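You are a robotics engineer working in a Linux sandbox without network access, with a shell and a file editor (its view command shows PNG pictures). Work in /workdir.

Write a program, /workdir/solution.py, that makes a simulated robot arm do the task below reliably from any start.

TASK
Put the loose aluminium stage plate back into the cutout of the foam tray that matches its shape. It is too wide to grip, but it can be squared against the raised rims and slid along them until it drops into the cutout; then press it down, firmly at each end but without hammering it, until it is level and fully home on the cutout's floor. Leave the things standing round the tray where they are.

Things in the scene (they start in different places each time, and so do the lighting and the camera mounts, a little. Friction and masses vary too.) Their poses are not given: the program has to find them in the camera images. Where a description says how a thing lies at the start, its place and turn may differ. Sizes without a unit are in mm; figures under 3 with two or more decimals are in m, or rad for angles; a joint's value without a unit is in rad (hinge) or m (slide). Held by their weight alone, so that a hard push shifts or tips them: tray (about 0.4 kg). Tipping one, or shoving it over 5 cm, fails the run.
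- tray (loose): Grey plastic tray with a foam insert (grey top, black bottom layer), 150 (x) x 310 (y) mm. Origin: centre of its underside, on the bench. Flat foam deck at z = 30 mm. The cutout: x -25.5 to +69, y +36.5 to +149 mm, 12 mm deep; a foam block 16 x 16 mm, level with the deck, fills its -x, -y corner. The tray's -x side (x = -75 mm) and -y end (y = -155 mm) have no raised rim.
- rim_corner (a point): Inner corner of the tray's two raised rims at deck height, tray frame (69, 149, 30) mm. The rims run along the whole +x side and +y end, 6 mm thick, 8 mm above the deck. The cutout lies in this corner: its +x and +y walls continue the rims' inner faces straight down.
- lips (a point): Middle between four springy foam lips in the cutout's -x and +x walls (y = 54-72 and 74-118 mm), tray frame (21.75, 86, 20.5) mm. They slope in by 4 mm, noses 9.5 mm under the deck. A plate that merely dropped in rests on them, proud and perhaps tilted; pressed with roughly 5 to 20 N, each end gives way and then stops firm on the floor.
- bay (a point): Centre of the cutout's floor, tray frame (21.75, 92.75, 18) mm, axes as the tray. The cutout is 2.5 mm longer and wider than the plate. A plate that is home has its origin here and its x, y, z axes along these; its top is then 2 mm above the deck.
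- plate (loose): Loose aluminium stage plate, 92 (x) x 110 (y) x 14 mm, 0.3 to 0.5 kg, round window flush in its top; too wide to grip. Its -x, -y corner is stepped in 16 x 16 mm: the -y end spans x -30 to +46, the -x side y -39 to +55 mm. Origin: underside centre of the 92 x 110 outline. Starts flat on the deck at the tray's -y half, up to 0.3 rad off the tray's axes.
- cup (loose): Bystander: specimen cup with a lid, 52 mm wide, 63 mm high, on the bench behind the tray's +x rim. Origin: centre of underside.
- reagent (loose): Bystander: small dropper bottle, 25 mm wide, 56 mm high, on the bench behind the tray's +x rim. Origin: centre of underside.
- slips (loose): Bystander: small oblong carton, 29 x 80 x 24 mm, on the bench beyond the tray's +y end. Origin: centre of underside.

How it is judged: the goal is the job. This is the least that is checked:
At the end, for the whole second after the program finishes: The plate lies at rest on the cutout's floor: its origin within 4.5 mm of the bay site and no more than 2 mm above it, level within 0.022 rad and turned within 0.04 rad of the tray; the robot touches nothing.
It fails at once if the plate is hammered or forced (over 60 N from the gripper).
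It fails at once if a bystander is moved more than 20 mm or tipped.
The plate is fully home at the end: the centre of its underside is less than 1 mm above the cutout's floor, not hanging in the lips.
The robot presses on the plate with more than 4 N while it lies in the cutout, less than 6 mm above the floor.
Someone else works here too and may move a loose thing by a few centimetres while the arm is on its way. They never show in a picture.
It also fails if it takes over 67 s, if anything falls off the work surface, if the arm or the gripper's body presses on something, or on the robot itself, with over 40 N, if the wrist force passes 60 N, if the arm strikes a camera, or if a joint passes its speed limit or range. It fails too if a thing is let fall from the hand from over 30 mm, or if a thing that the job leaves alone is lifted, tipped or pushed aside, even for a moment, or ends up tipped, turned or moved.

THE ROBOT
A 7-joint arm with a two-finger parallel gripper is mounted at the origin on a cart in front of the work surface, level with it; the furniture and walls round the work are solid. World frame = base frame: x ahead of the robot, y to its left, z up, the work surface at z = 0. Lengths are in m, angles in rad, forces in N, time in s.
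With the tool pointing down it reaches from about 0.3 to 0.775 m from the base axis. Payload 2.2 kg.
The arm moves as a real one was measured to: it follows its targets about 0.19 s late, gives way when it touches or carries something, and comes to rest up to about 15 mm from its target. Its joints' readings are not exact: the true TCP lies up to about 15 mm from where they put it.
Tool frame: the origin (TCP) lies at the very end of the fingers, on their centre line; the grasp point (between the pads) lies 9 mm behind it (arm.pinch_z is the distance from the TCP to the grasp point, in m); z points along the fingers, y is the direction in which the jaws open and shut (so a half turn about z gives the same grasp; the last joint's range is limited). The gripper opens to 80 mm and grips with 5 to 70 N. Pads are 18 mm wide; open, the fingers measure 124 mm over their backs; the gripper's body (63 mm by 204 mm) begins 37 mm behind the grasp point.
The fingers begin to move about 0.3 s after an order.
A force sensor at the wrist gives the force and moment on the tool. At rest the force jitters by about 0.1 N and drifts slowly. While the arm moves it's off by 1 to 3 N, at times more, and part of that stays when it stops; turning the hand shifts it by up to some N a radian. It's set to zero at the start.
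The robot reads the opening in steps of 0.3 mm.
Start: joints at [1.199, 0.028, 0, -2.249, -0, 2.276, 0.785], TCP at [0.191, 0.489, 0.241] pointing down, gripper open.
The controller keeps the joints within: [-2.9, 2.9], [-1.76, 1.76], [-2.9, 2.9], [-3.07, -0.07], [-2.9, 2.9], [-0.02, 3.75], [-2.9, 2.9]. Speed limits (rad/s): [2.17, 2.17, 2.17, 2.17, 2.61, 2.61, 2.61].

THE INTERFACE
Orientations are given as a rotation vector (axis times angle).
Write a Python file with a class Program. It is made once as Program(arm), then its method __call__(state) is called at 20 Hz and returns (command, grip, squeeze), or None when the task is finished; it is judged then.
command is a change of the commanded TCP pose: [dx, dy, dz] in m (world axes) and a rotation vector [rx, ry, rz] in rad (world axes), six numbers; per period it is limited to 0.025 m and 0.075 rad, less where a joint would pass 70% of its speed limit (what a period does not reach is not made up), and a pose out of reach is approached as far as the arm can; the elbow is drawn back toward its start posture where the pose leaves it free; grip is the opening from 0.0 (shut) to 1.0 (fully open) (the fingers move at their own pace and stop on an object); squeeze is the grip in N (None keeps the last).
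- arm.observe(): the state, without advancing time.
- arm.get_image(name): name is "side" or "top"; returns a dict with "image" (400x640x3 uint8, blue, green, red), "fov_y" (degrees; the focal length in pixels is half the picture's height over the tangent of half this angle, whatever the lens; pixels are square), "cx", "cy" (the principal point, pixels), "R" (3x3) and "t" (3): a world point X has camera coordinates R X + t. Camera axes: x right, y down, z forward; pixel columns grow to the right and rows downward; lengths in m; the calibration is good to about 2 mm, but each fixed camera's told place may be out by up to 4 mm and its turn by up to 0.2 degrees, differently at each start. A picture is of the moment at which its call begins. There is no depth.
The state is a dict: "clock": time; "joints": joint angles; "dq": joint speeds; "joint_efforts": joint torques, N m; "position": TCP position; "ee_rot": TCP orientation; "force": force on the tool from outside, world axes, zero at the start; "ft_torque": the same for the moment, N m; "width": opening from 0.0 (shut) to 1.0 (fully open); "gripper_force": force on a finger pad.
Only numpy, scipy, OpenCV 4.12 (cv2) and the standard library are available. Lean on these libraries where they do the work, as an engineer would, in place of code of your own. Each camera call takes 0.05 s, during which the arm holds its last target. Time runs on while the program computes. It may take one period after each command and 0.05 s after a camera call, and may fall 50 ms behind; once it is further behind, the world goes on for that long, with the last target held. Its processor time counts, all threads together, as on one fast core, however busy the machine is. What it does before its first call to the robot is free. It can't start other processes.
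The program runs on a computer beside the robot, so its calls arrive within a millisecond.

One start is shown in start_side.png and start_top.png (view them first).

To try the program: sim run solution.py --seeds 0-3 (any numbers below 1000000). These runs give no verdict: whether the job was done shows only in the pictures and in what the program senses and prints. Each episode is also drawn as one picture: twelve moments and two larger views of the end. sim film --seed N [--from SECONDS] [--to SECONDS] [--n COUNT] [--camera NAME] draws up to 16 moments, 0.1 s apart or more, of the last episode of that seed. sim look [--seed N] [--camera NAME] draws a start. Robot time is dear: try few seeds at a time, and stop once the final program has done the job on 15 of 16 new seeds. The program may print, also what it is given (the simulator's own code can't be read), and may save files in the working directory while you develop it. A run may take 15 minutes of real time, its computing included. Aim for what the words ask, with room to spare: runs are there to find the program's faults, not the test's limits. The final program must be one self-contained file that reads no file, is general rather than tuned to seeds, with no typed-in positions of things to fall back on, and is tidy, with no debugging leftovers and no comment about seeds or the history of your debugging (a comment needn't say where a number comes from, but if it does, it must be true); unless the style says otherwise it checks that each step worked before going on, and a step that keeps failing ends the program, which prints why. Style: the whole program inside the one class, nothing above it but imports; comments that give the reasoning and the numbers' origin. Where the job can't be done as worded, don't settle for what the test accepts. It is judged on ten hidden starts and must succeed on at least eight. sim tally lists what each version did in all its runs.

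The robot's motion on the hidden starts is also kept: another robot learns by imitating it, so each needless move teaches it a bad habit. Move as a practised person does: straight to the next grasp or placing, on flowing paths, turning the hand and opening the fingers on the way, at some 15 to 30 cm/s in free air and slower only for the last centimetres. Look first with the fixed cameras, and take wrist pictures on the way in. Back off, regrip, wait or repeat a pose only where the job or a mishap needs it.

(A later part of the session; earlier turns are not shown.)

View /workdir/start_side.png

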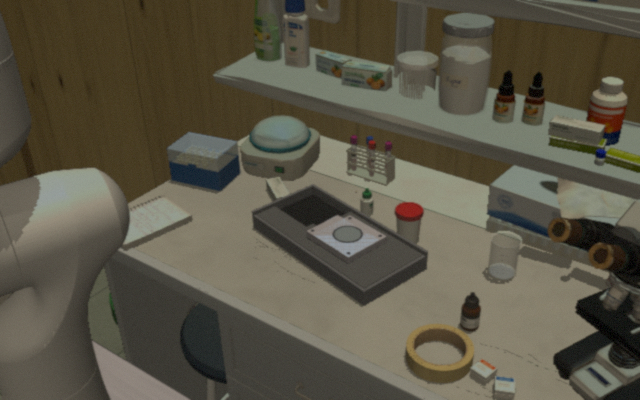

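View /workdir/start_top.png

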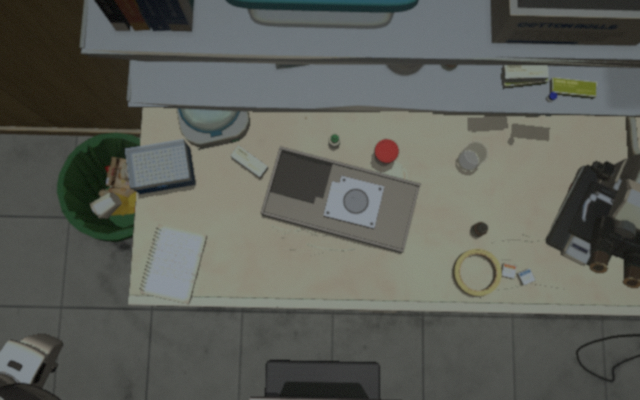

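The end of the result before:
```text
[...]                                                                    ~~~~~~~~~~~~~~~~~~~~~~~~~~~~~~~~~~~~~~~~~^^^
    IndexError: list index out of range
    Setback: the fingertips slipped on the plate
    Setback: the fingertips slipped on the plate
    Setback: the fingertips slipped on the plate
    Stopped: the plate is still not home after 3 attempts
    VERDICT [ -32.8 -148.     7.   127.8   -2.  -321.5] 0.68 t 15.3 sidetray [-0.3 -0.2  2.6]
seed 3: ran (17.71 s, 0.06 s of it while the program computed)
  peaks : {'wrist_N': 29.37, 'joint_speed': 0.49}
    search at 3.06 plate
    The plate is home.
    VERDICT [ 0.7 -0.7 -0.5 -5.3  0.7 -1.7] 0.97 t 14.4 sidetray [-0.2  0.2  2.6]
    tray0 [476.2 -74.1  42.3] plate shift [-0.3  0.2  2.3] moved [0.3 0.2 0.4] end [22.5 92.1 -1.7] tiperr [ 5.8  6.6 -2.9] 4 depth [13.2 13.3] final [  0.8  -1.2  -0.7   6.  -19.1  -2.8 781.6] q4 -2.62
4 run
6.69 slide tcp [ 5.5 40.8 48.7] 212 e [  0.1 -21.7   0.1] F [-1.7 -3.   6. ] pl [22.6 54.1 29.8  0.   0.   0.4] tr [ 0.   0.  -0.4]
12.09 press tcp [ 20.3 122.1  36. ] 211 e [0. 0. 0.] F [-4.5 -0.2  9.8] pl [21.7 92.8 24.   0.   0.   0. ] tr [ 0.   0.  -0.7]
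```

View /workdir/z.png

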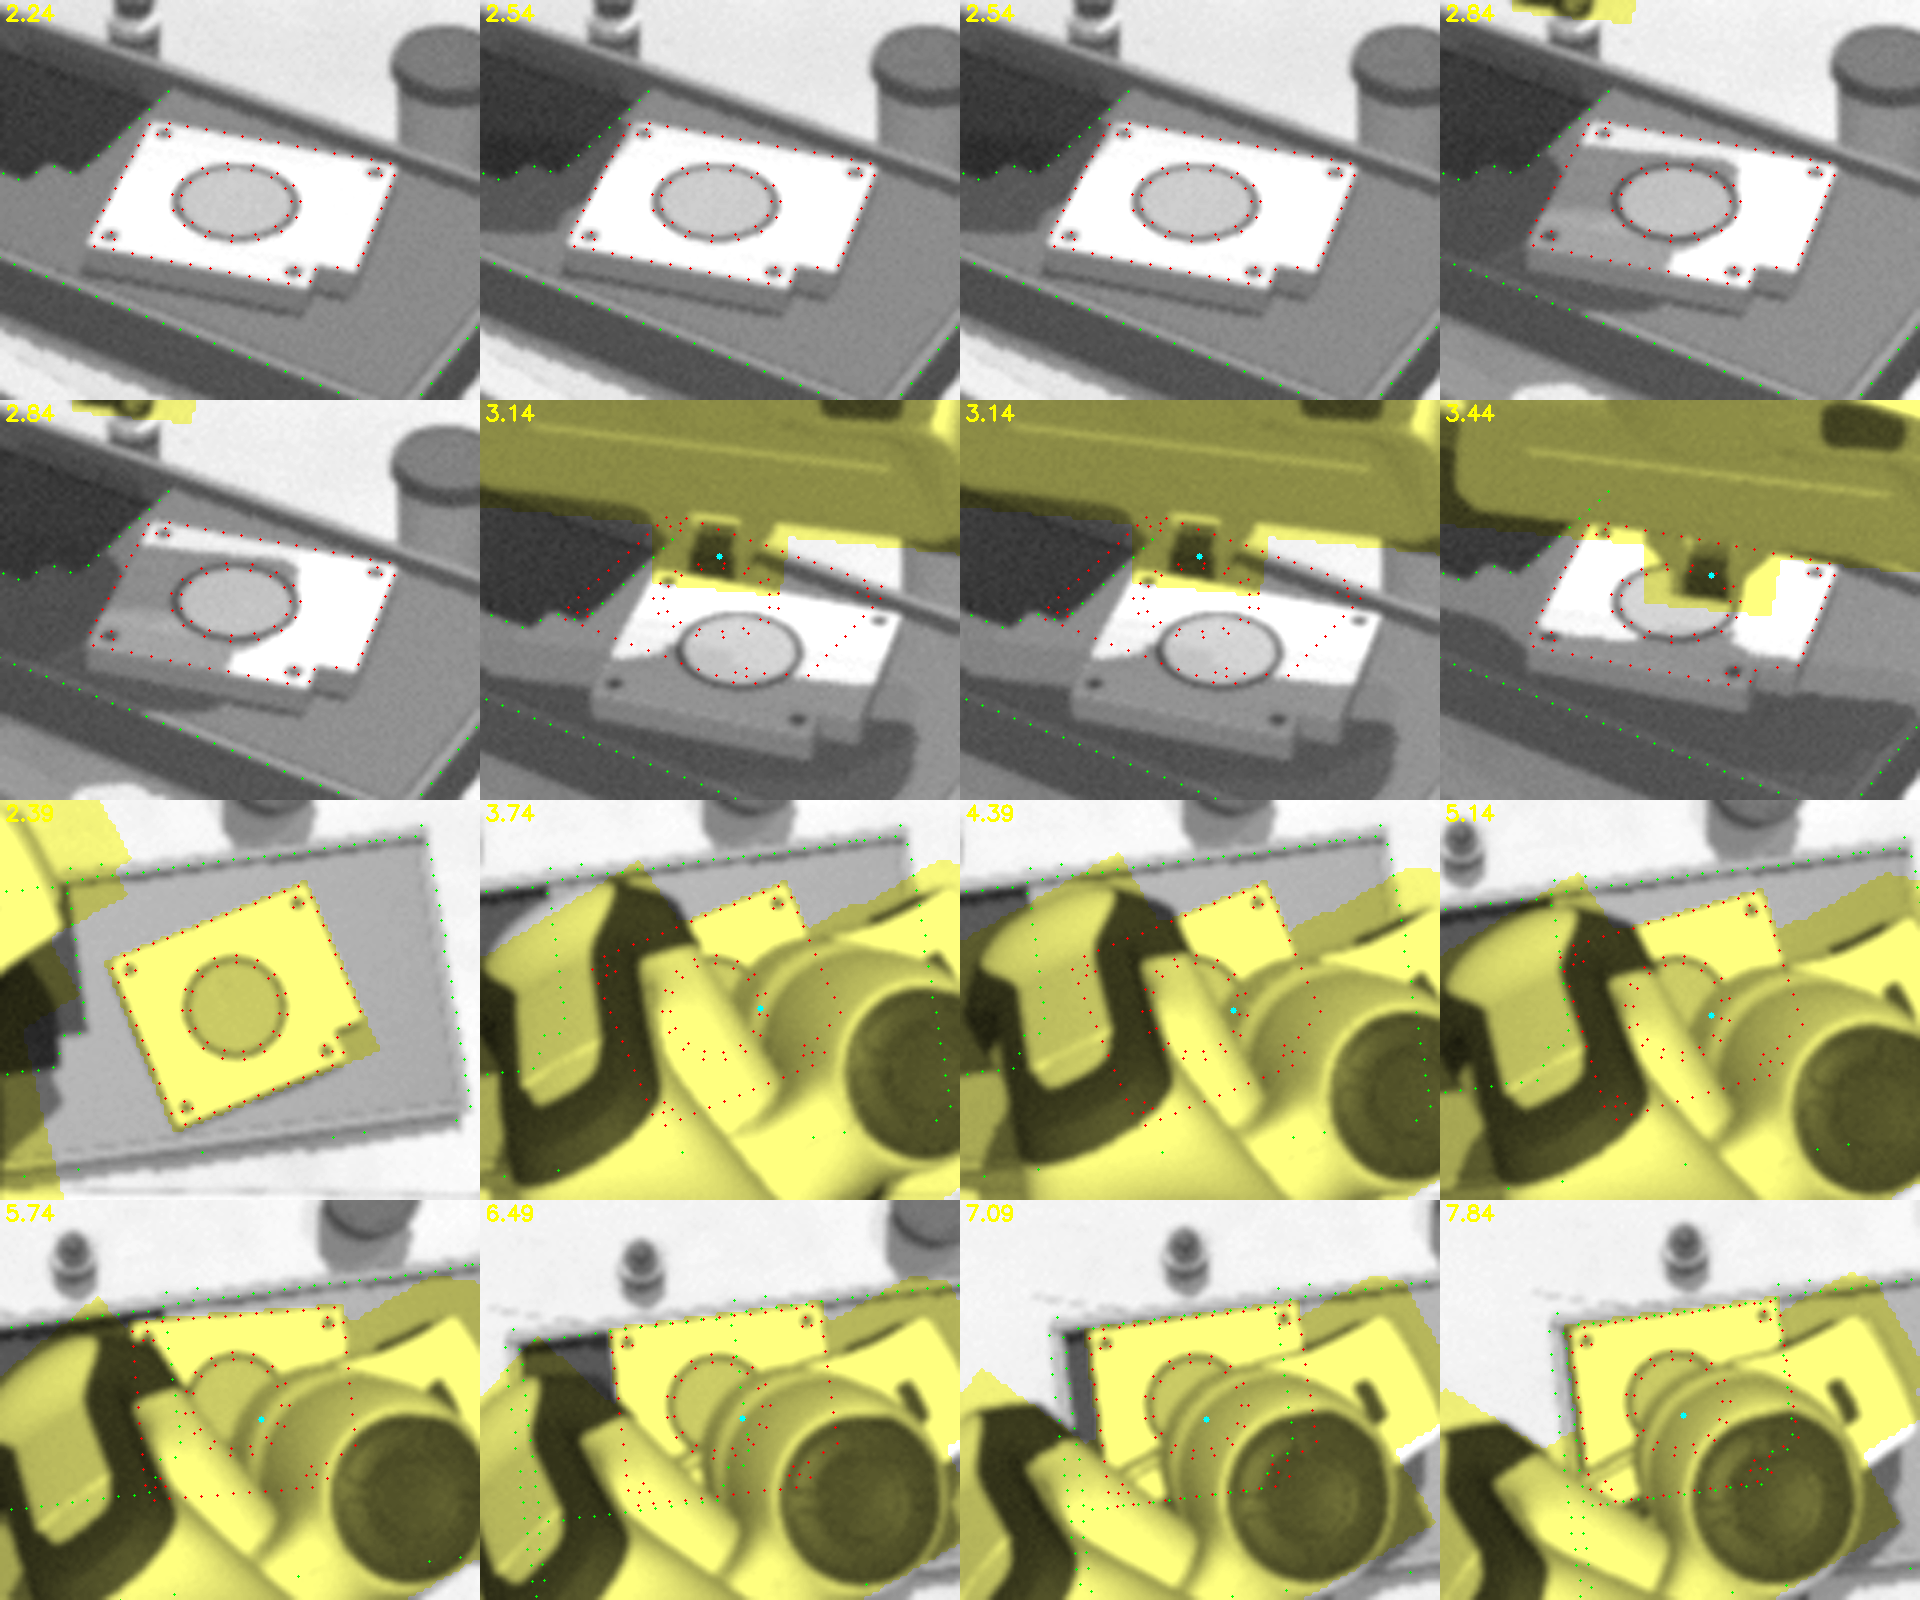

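```bash
cd /workdir; ls data/run*; mv data/run.pkl.546* data/r0.pkl; mv data/run.pkl.514* data/r2.pkl; python3 show.py 0 1 2.7 4.2;python3 show.py 2 1 2.7 4.2; python3 -c "
import pickle,numpy as np
np.set_printoptions(precision=2,suppress=True,linewidth=200)
for s in (0,2,1,3,9):
  log,p=pickle.load(open(f'data/r{s}.pkl','rb'));o=None
  for l in log:
    if o is None or (l['tip_error']!=o).any(): o=l['tip_error']; print(s,l['st']['clock'],l['phase'],o*1e3,l['st']['joints'])
"
```

```text
data/run.pkl.514752
data/run.pkl.546371
2.75 land tcp [-52.3  98.6 121.7] 347 e [-25.2  77.9  21. ] F [ 1.2  0.6 -0. ] pl [ -4.2 -44.1  30.    0.   -0.  135.9] tr [-0.  -0.  -0.1]
2.80 land tcp [-49.5  88.  119.2] 347 e [-24.3  80.4  21.7] F [ 1.7 -0.5 -0.3] pl [ -4.2 -44.1  30.    0.   -0.  135.9] tr [-0.  -0.  -0.1]
2.90 land tcp [-44.3  66.5 114. ] 346 e [-21.9  83.   23.1] F [ 1.6 -0.3  0.8] pl [ -4.2 -44.1  30.    0.   -0.  135.9] tr [-0.  -0.  -0.1]
2.95 land tcp [-41.8  55.4 111.3] 346 e [-20.5  82.3  24.1] F [ 1.4 -0.3  0.8] pl [ -4.2 -44.1  30.    0.   -0.  135.9] tr [-0.  -0.  -0.1]
3.05 land tcp [-37.5  33.1 105.7] 345 e [-17.4  78.   25.9] F [ 1.5 -0.6  1.1] pl [ -4.1 -43.9  30.    0.   -0.  135.2] tr [-0.  -0.  -0.3]
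3.10 land tcp [-35.8  21.6 102.6] 345 e [-16.   74.   27.2] F [1.5 0.2 0.8] pl [ -4.1 -43.9  30.    0.   -0.  135.2] tr [-0.  -0.  -0.3]
3.20 land tcp [-33.2  -0.7  95.7] 344 e [-13.4  60.9  30.3] F [ 0.6 -0.8  0.7] pl [ -4.1 -43.9  30.    0.   -0.  135.2] tr [-0.  -0.  -0.3]
3.25 land tcp [-32.4 -11.4  91.7] 344 e [-12.6  53.3  30.4] F [ 0.7 -0.9  0.5] pl [ -4.1 -43.9  30.    0.   -0.  135.2] tr [-0.  -0.  -0.3]
3.35 land tcp [-31.7 -28.6  83.2] 343 e [-11.8  38.   26.1] F [ 0.3 -1.3  0.7] pl [ -4.3 -44.1  30.    0.   -0.  138. ] tr [-0.  -0.  -0.2]
3.40 land tcp [-31.7 -34.7  78.4] 344 e [-11.7  32.3  22.5] F [-0.1 -0.7  0.3] pl [ -4.3 -44.1  30.    0.   -0.  138. ] tr [-0.  -0.  -0.2]
3.50 land tcp [-31.9 -41.1  69.4] 343 e [-11.9  26.5  16. ] F [ 0.3  0.4 -0.6] pl [ -4.3 -44.1  30.    0.   -0.  138.2] tr [-0.  -0.  -0.4]
3.55 land tcp [-32.  -41.9  65.7] 344 e [-12.   25.8  13.6] F [ 0.2 -0.  -0.5] pl [ -4.3 -44.1  30.    0.   -0.  138.2] tr [-0.  -0.  -0.4]
3.65 land tcp [-31.8 -40.6  60.9] 344 e [-11.7  27.3  11.2] F [ 0.   0.5 -0.2] pl [ -4.3 -44.2  30.    0.   -0.  138.3] tr [-0.   0.  -0.3]
3.70 land tcp [-31.6 -39.5  59.5] 345 e [-11.5  28.4  11.1] F [0.1 0.7 0.1] pl [ -4.3 -44.2  30.    0.   -0.  138.3] tr [-0.   0.  -0.3]
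3.80 land tcp [-31.1 -38.1  58. ] 346 e [-11.   29.8  12.1] F [0.3 0.8 0.4] pl [ -4.3 -44.2  30.    0.   -0.  137.6] tr [-0.   0.  -0.3]
3.85 land tcp [-30.9 -37.9  57.4] 347 e [-10.8  30.   12.8] F [0.3 0.5 0.5] pl [ -4.3 -44.2  30.    0.   -0.  137.6] tr [-0.   0.  -0.3]
3.95 land tcp [-30.8 -37.5  55.8] 349 e [-10.7  30.4  13.7] F [0.1 0.8 0.6] pl [ -4.3 -44.1  30.    0.   -0.  138.3] tr [-0.  -0.  -0.2]
4.00 land tcp [-30.9 -37.3  54.6] 349 e [-10.8  30.7  13.7] F [-0.3  0.9  0.5] pl [ -4.3 -44.1  30.    0.   -0.  138.3] tr [-0.  -0.  -0.2]
4.10 land tcp [-31.2 -36.7  51.5] 351 e [-11.1  31.3  13.2] F [0.2 0.6 0.6] pl [ -4.3 -44.1  30.    0.   -0.  137.5] tr [-0.  -0.  -0.1]
4.15 relea tcp [-31.2 -36.4  49.8] 351 e [ 0.   0.  -1.8] F [-1.3  0.5  4.6] pl [ -4.3 -44.1  30.    0.   -0.  137.5] tr [-0.  -0.  -0.1]
4.20 relea tcp [-30.3 -36.5  49.5] 355 e [ 0.8 -0.1 -4.6] F [-1.6  0.9  7.3] pl [ -4.3 -44.1  30.    0.   -0.  137.5] tr [-0.  -0.  -0.1]
2.75 land tcp [-50.9 113.9 127.8] 348 e [-19.6  72.5  20.4] F [-0.3  0.8 -0.5] pl [ -14.4  -65.4   30.     0.    -0.  -138.5] tr [ 0.   0.  -0.2]
2.80 land tcp [-49.  104.2 125.4] 348 e [-18.9  76.3  21. ] F [-0.7 -0.5 -0.9] pl [ -14.4  -65.4   30.     0.    -0.  -138.5] tr [ 0.   0.  -0.2]
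2.90 land tcp [-45.2  84.9 120.6] 347 e [-17.   83.9  22.4] F [-0.9  0.8 -0.2] pl [ -14.5  -65.5   30.     0.    -0.  -137.5] tr [ 0.  -0.1  0.1]
2.95 land tcp [-43.4  74.6 118.1] 348 e [-15.2  86.6  23. ] F [-0.3 -0.7  0.2] pl [ -14.5  -65.5   30.     0.    -0.  -137.5] tr [ 0.  -0.1  0.1]
3.05 land tcp [-40.2  53.4 112.8] 347 e [-11.5  89.4  24.3] F [ 0.2 -0.4  0.5] pl [ -14.5  -65.5   30.     0.    -0.  -137.5] tr [ 0.  -0.1  0.1]
3.10 land tcp [-39.   42.1 110.1] 347 e [-9.7 88.5 25.1] F [-0.1  0.  -0.4] pl [ -14.5  -65.5   30.     0.    -0.  -137.5] tr [ 0.  -0.1  0.1]
3.20 land tcp [-37.5  19.6 104.5] 345 e [-6.4 83.1 26.9] F [-0.2 -0.4  0.5] pl [ -14.3  -65.5   30.     0.    -0.  -138.4] tr [ 0.1 -0.   0.2]
3.25 land tcp [-37.5   8.2 101.3] 346 e [-5.5 78.8 28.1] F [-0.2 -0.7  0.1] pl [ -14.3  -65.5   30.     0.    -0.  -138.4] tr [ 0.1 -0.   0.2]
3.35 land tcp [-38.5 -13.1  94.5] 345 e [-5.2 65.1 31.2] F [ 0.7 -0.4  0.7] pl [ -14.3  -65.5   30.     0.    -0.  -138.4] tr [ 0.1 -0.   0.2]
3.40 land tcp [-39.5 -23.   90.6] 345 e [-5.7 57.8 31.1] F [-0.2 -0.4  0.1] pl [ -14.3  -65.5   30.     0.    -0.  -138.4] tr [ 0.1 -0.   0.2]
3.50 land tcp [-41.6 -38.7  82.3] 344 e [-7.5 43.6 25.7] F [-0.  -0.5  0.4] pl [ -14.4  -65.3   30.     0.    -0.  -136.7] tr [ 0.1 -0.   0.3]
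3.55 land tcp [-42.5 -44.   77.6] 344 e [-8.3 38.5 22.3] F [ 0.1 -0.3 -0.1] pl [ -14.4  -65.3   30.     0.    -0.  -136.7] tr [ 0.1 -0.   0.3]
3.65 land tcp [-43.7 -49.3  69.1] 344 e [-9.4 33.6 16.2] F [-0.1 -0.5 -0.6] pl [ -14.4  -65.4   30.     0.    -0.  -139.2] tr [ 0.1 -0.   0.6]
3.70 land tcp [-43.8 -49.8  65.7] 344 e [-9.4 33.2 14.1] F [-0.1 -0.1 -0.2] pl [ -14.4  -65.4   30.     0.    -0.  -139.2] tr [ 0.1 -0.   0.6]
3.80 land tcp [-43.2 -48.2  61.5] 345 e [-8.7 34.9 12.4] F [0.2 0.8 0.3] pl [ -14.4  -65.4   30.     0.    -0.  -138.8] tr [ 0.1 -0.   0.5]
3.85 land tcp [-42.7 -47.   60.3] 346 e [-8.3 36.1 12.4] F [0.  0.9 0.4] pl [ -14.4  -65.4   30.     0.    -0.  -138.8] tr [ 0.1 -0.   0.5]
3.95 land tcp [-42.3 -45.5  58.8] 348 e [-7.8 37.6 13.5] F [0.3 0.9 0.4] pl [ -14.4  -65.4   30.     0.    -0.  -138.7] tr [ 0.  -0.   0.4]
4.00 land tcp [-42.2 -45.3  58. ] 349 e [-7.7 37.8 13.9] F [0.4 1.  0.2] pl [ -14.4  -65.4   30.     0.    -0.  -138.7] tr [ 0.  -0.   0.4]
4.10 land tcp [-42.4 -45.6  56. ] 349 e [-7.9 37.6 14.4] F [0.5 0.5 0.3] pl [ -14.4  -65.4   30.     0.    -0.  -139.7] tr [ 0.1 -0.   0.5]
4.15 land tcp [-42.6 -46.1  54.6] 350 e [-8.1 37.1 14.2] F [0.  0.6 0.3] pl [ -14.4  -65.4   30.     0.    -0.  -139.7] tr [ 0.1 -0.   0.5]
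0 0.1 land [0. 0. 0.] [ 1.2   0.03 -0.   -2.25  0.    2.28  0.79]
0 2.3 land [ 2.38 -2.67 -0.25] [ 0.52  0.19 -0.25 -2.51 -0.04  3.03  0.95]
0 2.6 land [ 1.34 -0.17  1.48] [ 0.22  0.22 -0.06 -2.51  0.11  3.08  0.68]
0 2.9 land [0.4  2.33 3.08] [-0.08  0.26  0.12 -2.51  0.2   3.1   0.45]
0 4.15 release [ 8.75  8.91 -3.09] [-0.54  0.46  0.36 -2.47  0.22  3.23  0.16]
0 6.8 land [0.35 2.04 2.41] [ 0.32  0.15 -0.04 -2.5  -0.31  2.99  1.2 ]
0 7.1 land [0.3  1.83 1.74] [ 0.13  0.2   0.02 -2.5  -0.17  3.05  0.95]
0 7.4 land [0.35 2.08 2.41] [-0.17  0.27  0.17 -2.5  -0.09  3.11  0.71]
0 11.3 land [0.3  1.83 1.75] [ 0.3   0.16 -0.01 -2.48 -0.39  2.98  1.3 ]
0 11.6 land [-0.07  1.83  1.75] [ 0.13  0.22  0.02 -2.48 -0.29  3.05  1.07]
0 11.9 land [0.3  1.83 1.75] [-0.16  0.28  0.16 -2.49 -0.21  3.11  0.83]
2 0.15 land [0. 0. 0.] [ 1.2   0.03 -0.   -2.25 -0.    2.28  0.79]
2 2.45 land [-0.94  3.63  3.33] [ 0.38  0.15 -0.16 -2.56  0.11  3.06  0.71]
2 2.75 land [-0.85  3.68  3.24] [ 0.06  0.18  0.05 -2.56  0.31  3.09  0.4 ]
2 3.05 land [-0.92  3.73  3.33] [-0.24  0.23  0.24 -2.55  0.43  3.11  0.15]
2 3.35 land [-0.84  3.68  3.24] [-0.54  0.29  0.4  -2.54  0.49  3.13 -0.07]
2 4.3 release [ 6.42  8.56 -2.71] [-0.72  0.45  0.5  -2.52  0.45  3.24 -0.17]
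2 7.15 land [-0.77  3.73  3.33] [-0.12  0.15  0.2  -2.59 -0.09  3.08  0.77]
2 7.45 land [-0.45  3.95  3.9 ] [-0.42  0.21  0.36 -2.59 -0.    3.12  0.53]
2 11.3 land [-0.77  4.17  4.48] [ 0.06  0.11  0.18 -2.56 -0.42  3.01  1.24]
2 11.6 land [-0.46  4.17  4.48] [-0.09  0.18  0.18 -2.57 -0.33  3.09  1.01]
2 11.9 land [-0.16  4.17  4.48] [-0.38  0.24  0.31 -2.57 -0.28  3.14  0.79]
1 0.2 land [0. 0. 0.] [ 1.2   0.03 -0.   -2.25 -0.    2.28  0.79]
1 2.6 land [-5.31  8.97  3.5 ] [ 0.36  0.16 -0.17 -2.53  0.72  2.92 -0.33]
1 2.9 land [-5.57  9.74  3.32] [ 0.18  0.21 -0.15 -2.5   0.84  2.9  -0.6 ]
1 3.2 land [-5.31  9.79  3.5 ] [ 0.01  0.27 -0.14 -2.46  0.92  2.86 -0.83]
1 4.0 slide [ 2.49 15.28 -3.07] [-0.17  0.38 -0.02 -2.41  1.03  2.86 -1.03]
3 0.1583 land [0. 0. 0.] [ 1.2   0.03 -0.   -2.25  0.    2.28  0.79]
3 2.3583 land [-1.77  3.1   1.63] [ 0.56  0.08 -0.31 -2.59  0.31  2.9   0.31]
3 2.6583 land [-1.12  2.49  1.56] [ 0.4   0.11 -0.27 -2.59  0.53  2.91 -0.03]
3 2.9583 land [-0.47  2.49  1.63] [ 0.21  0.15 -0.24 -2.58  0.72  2.91 -0.36]
3 3.2583 land [-0.08  2.5   2.11] [ 0.01  0.21 -0.2  -2.57  0.86  2.91 -0.65]
3 4.1083 slide [ 5.83  6.61 -2.9 ] [-0.21  0.32 -0.04 -2.51  1.06  2.93 -0.94]
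9 0.1917 land [0. 0. 0.] [ 1.2   0.03 -0.   -2.25 -0.    2.28  0.79]
9 2.2917 land [ 14.72 -12.7    2.32] [ 0.59  0.08 -0.31 -2.58  0.25  2.84  0.31]
9 2.5917 land [ 7.45 -5.16  2.67] [ 0.45  0.12 -0.3  -2.58  0.43  2.86  0.01]
9 2.8917 land [0.17 2.38 3.02] [ 0.26  0.16 -0.26 -2.6   0.61  2.88 -0.32]
9 3.1917 land [0.04 3.33 3.64] [ 0.07  0.2  -0.22 -2.59  0.76  2.88 -0.6 ]
9 3.4917 land [-0.02  4.28  4.25] [-0.03  0.26 -0.16 -2.55  0.81  2.88 -0.72]
9 4.3417 slide [ 7.93 10.17 -3.01] [-0.15  0.31 -0.04 -2.54  0.86  2.94 -0.78]
```

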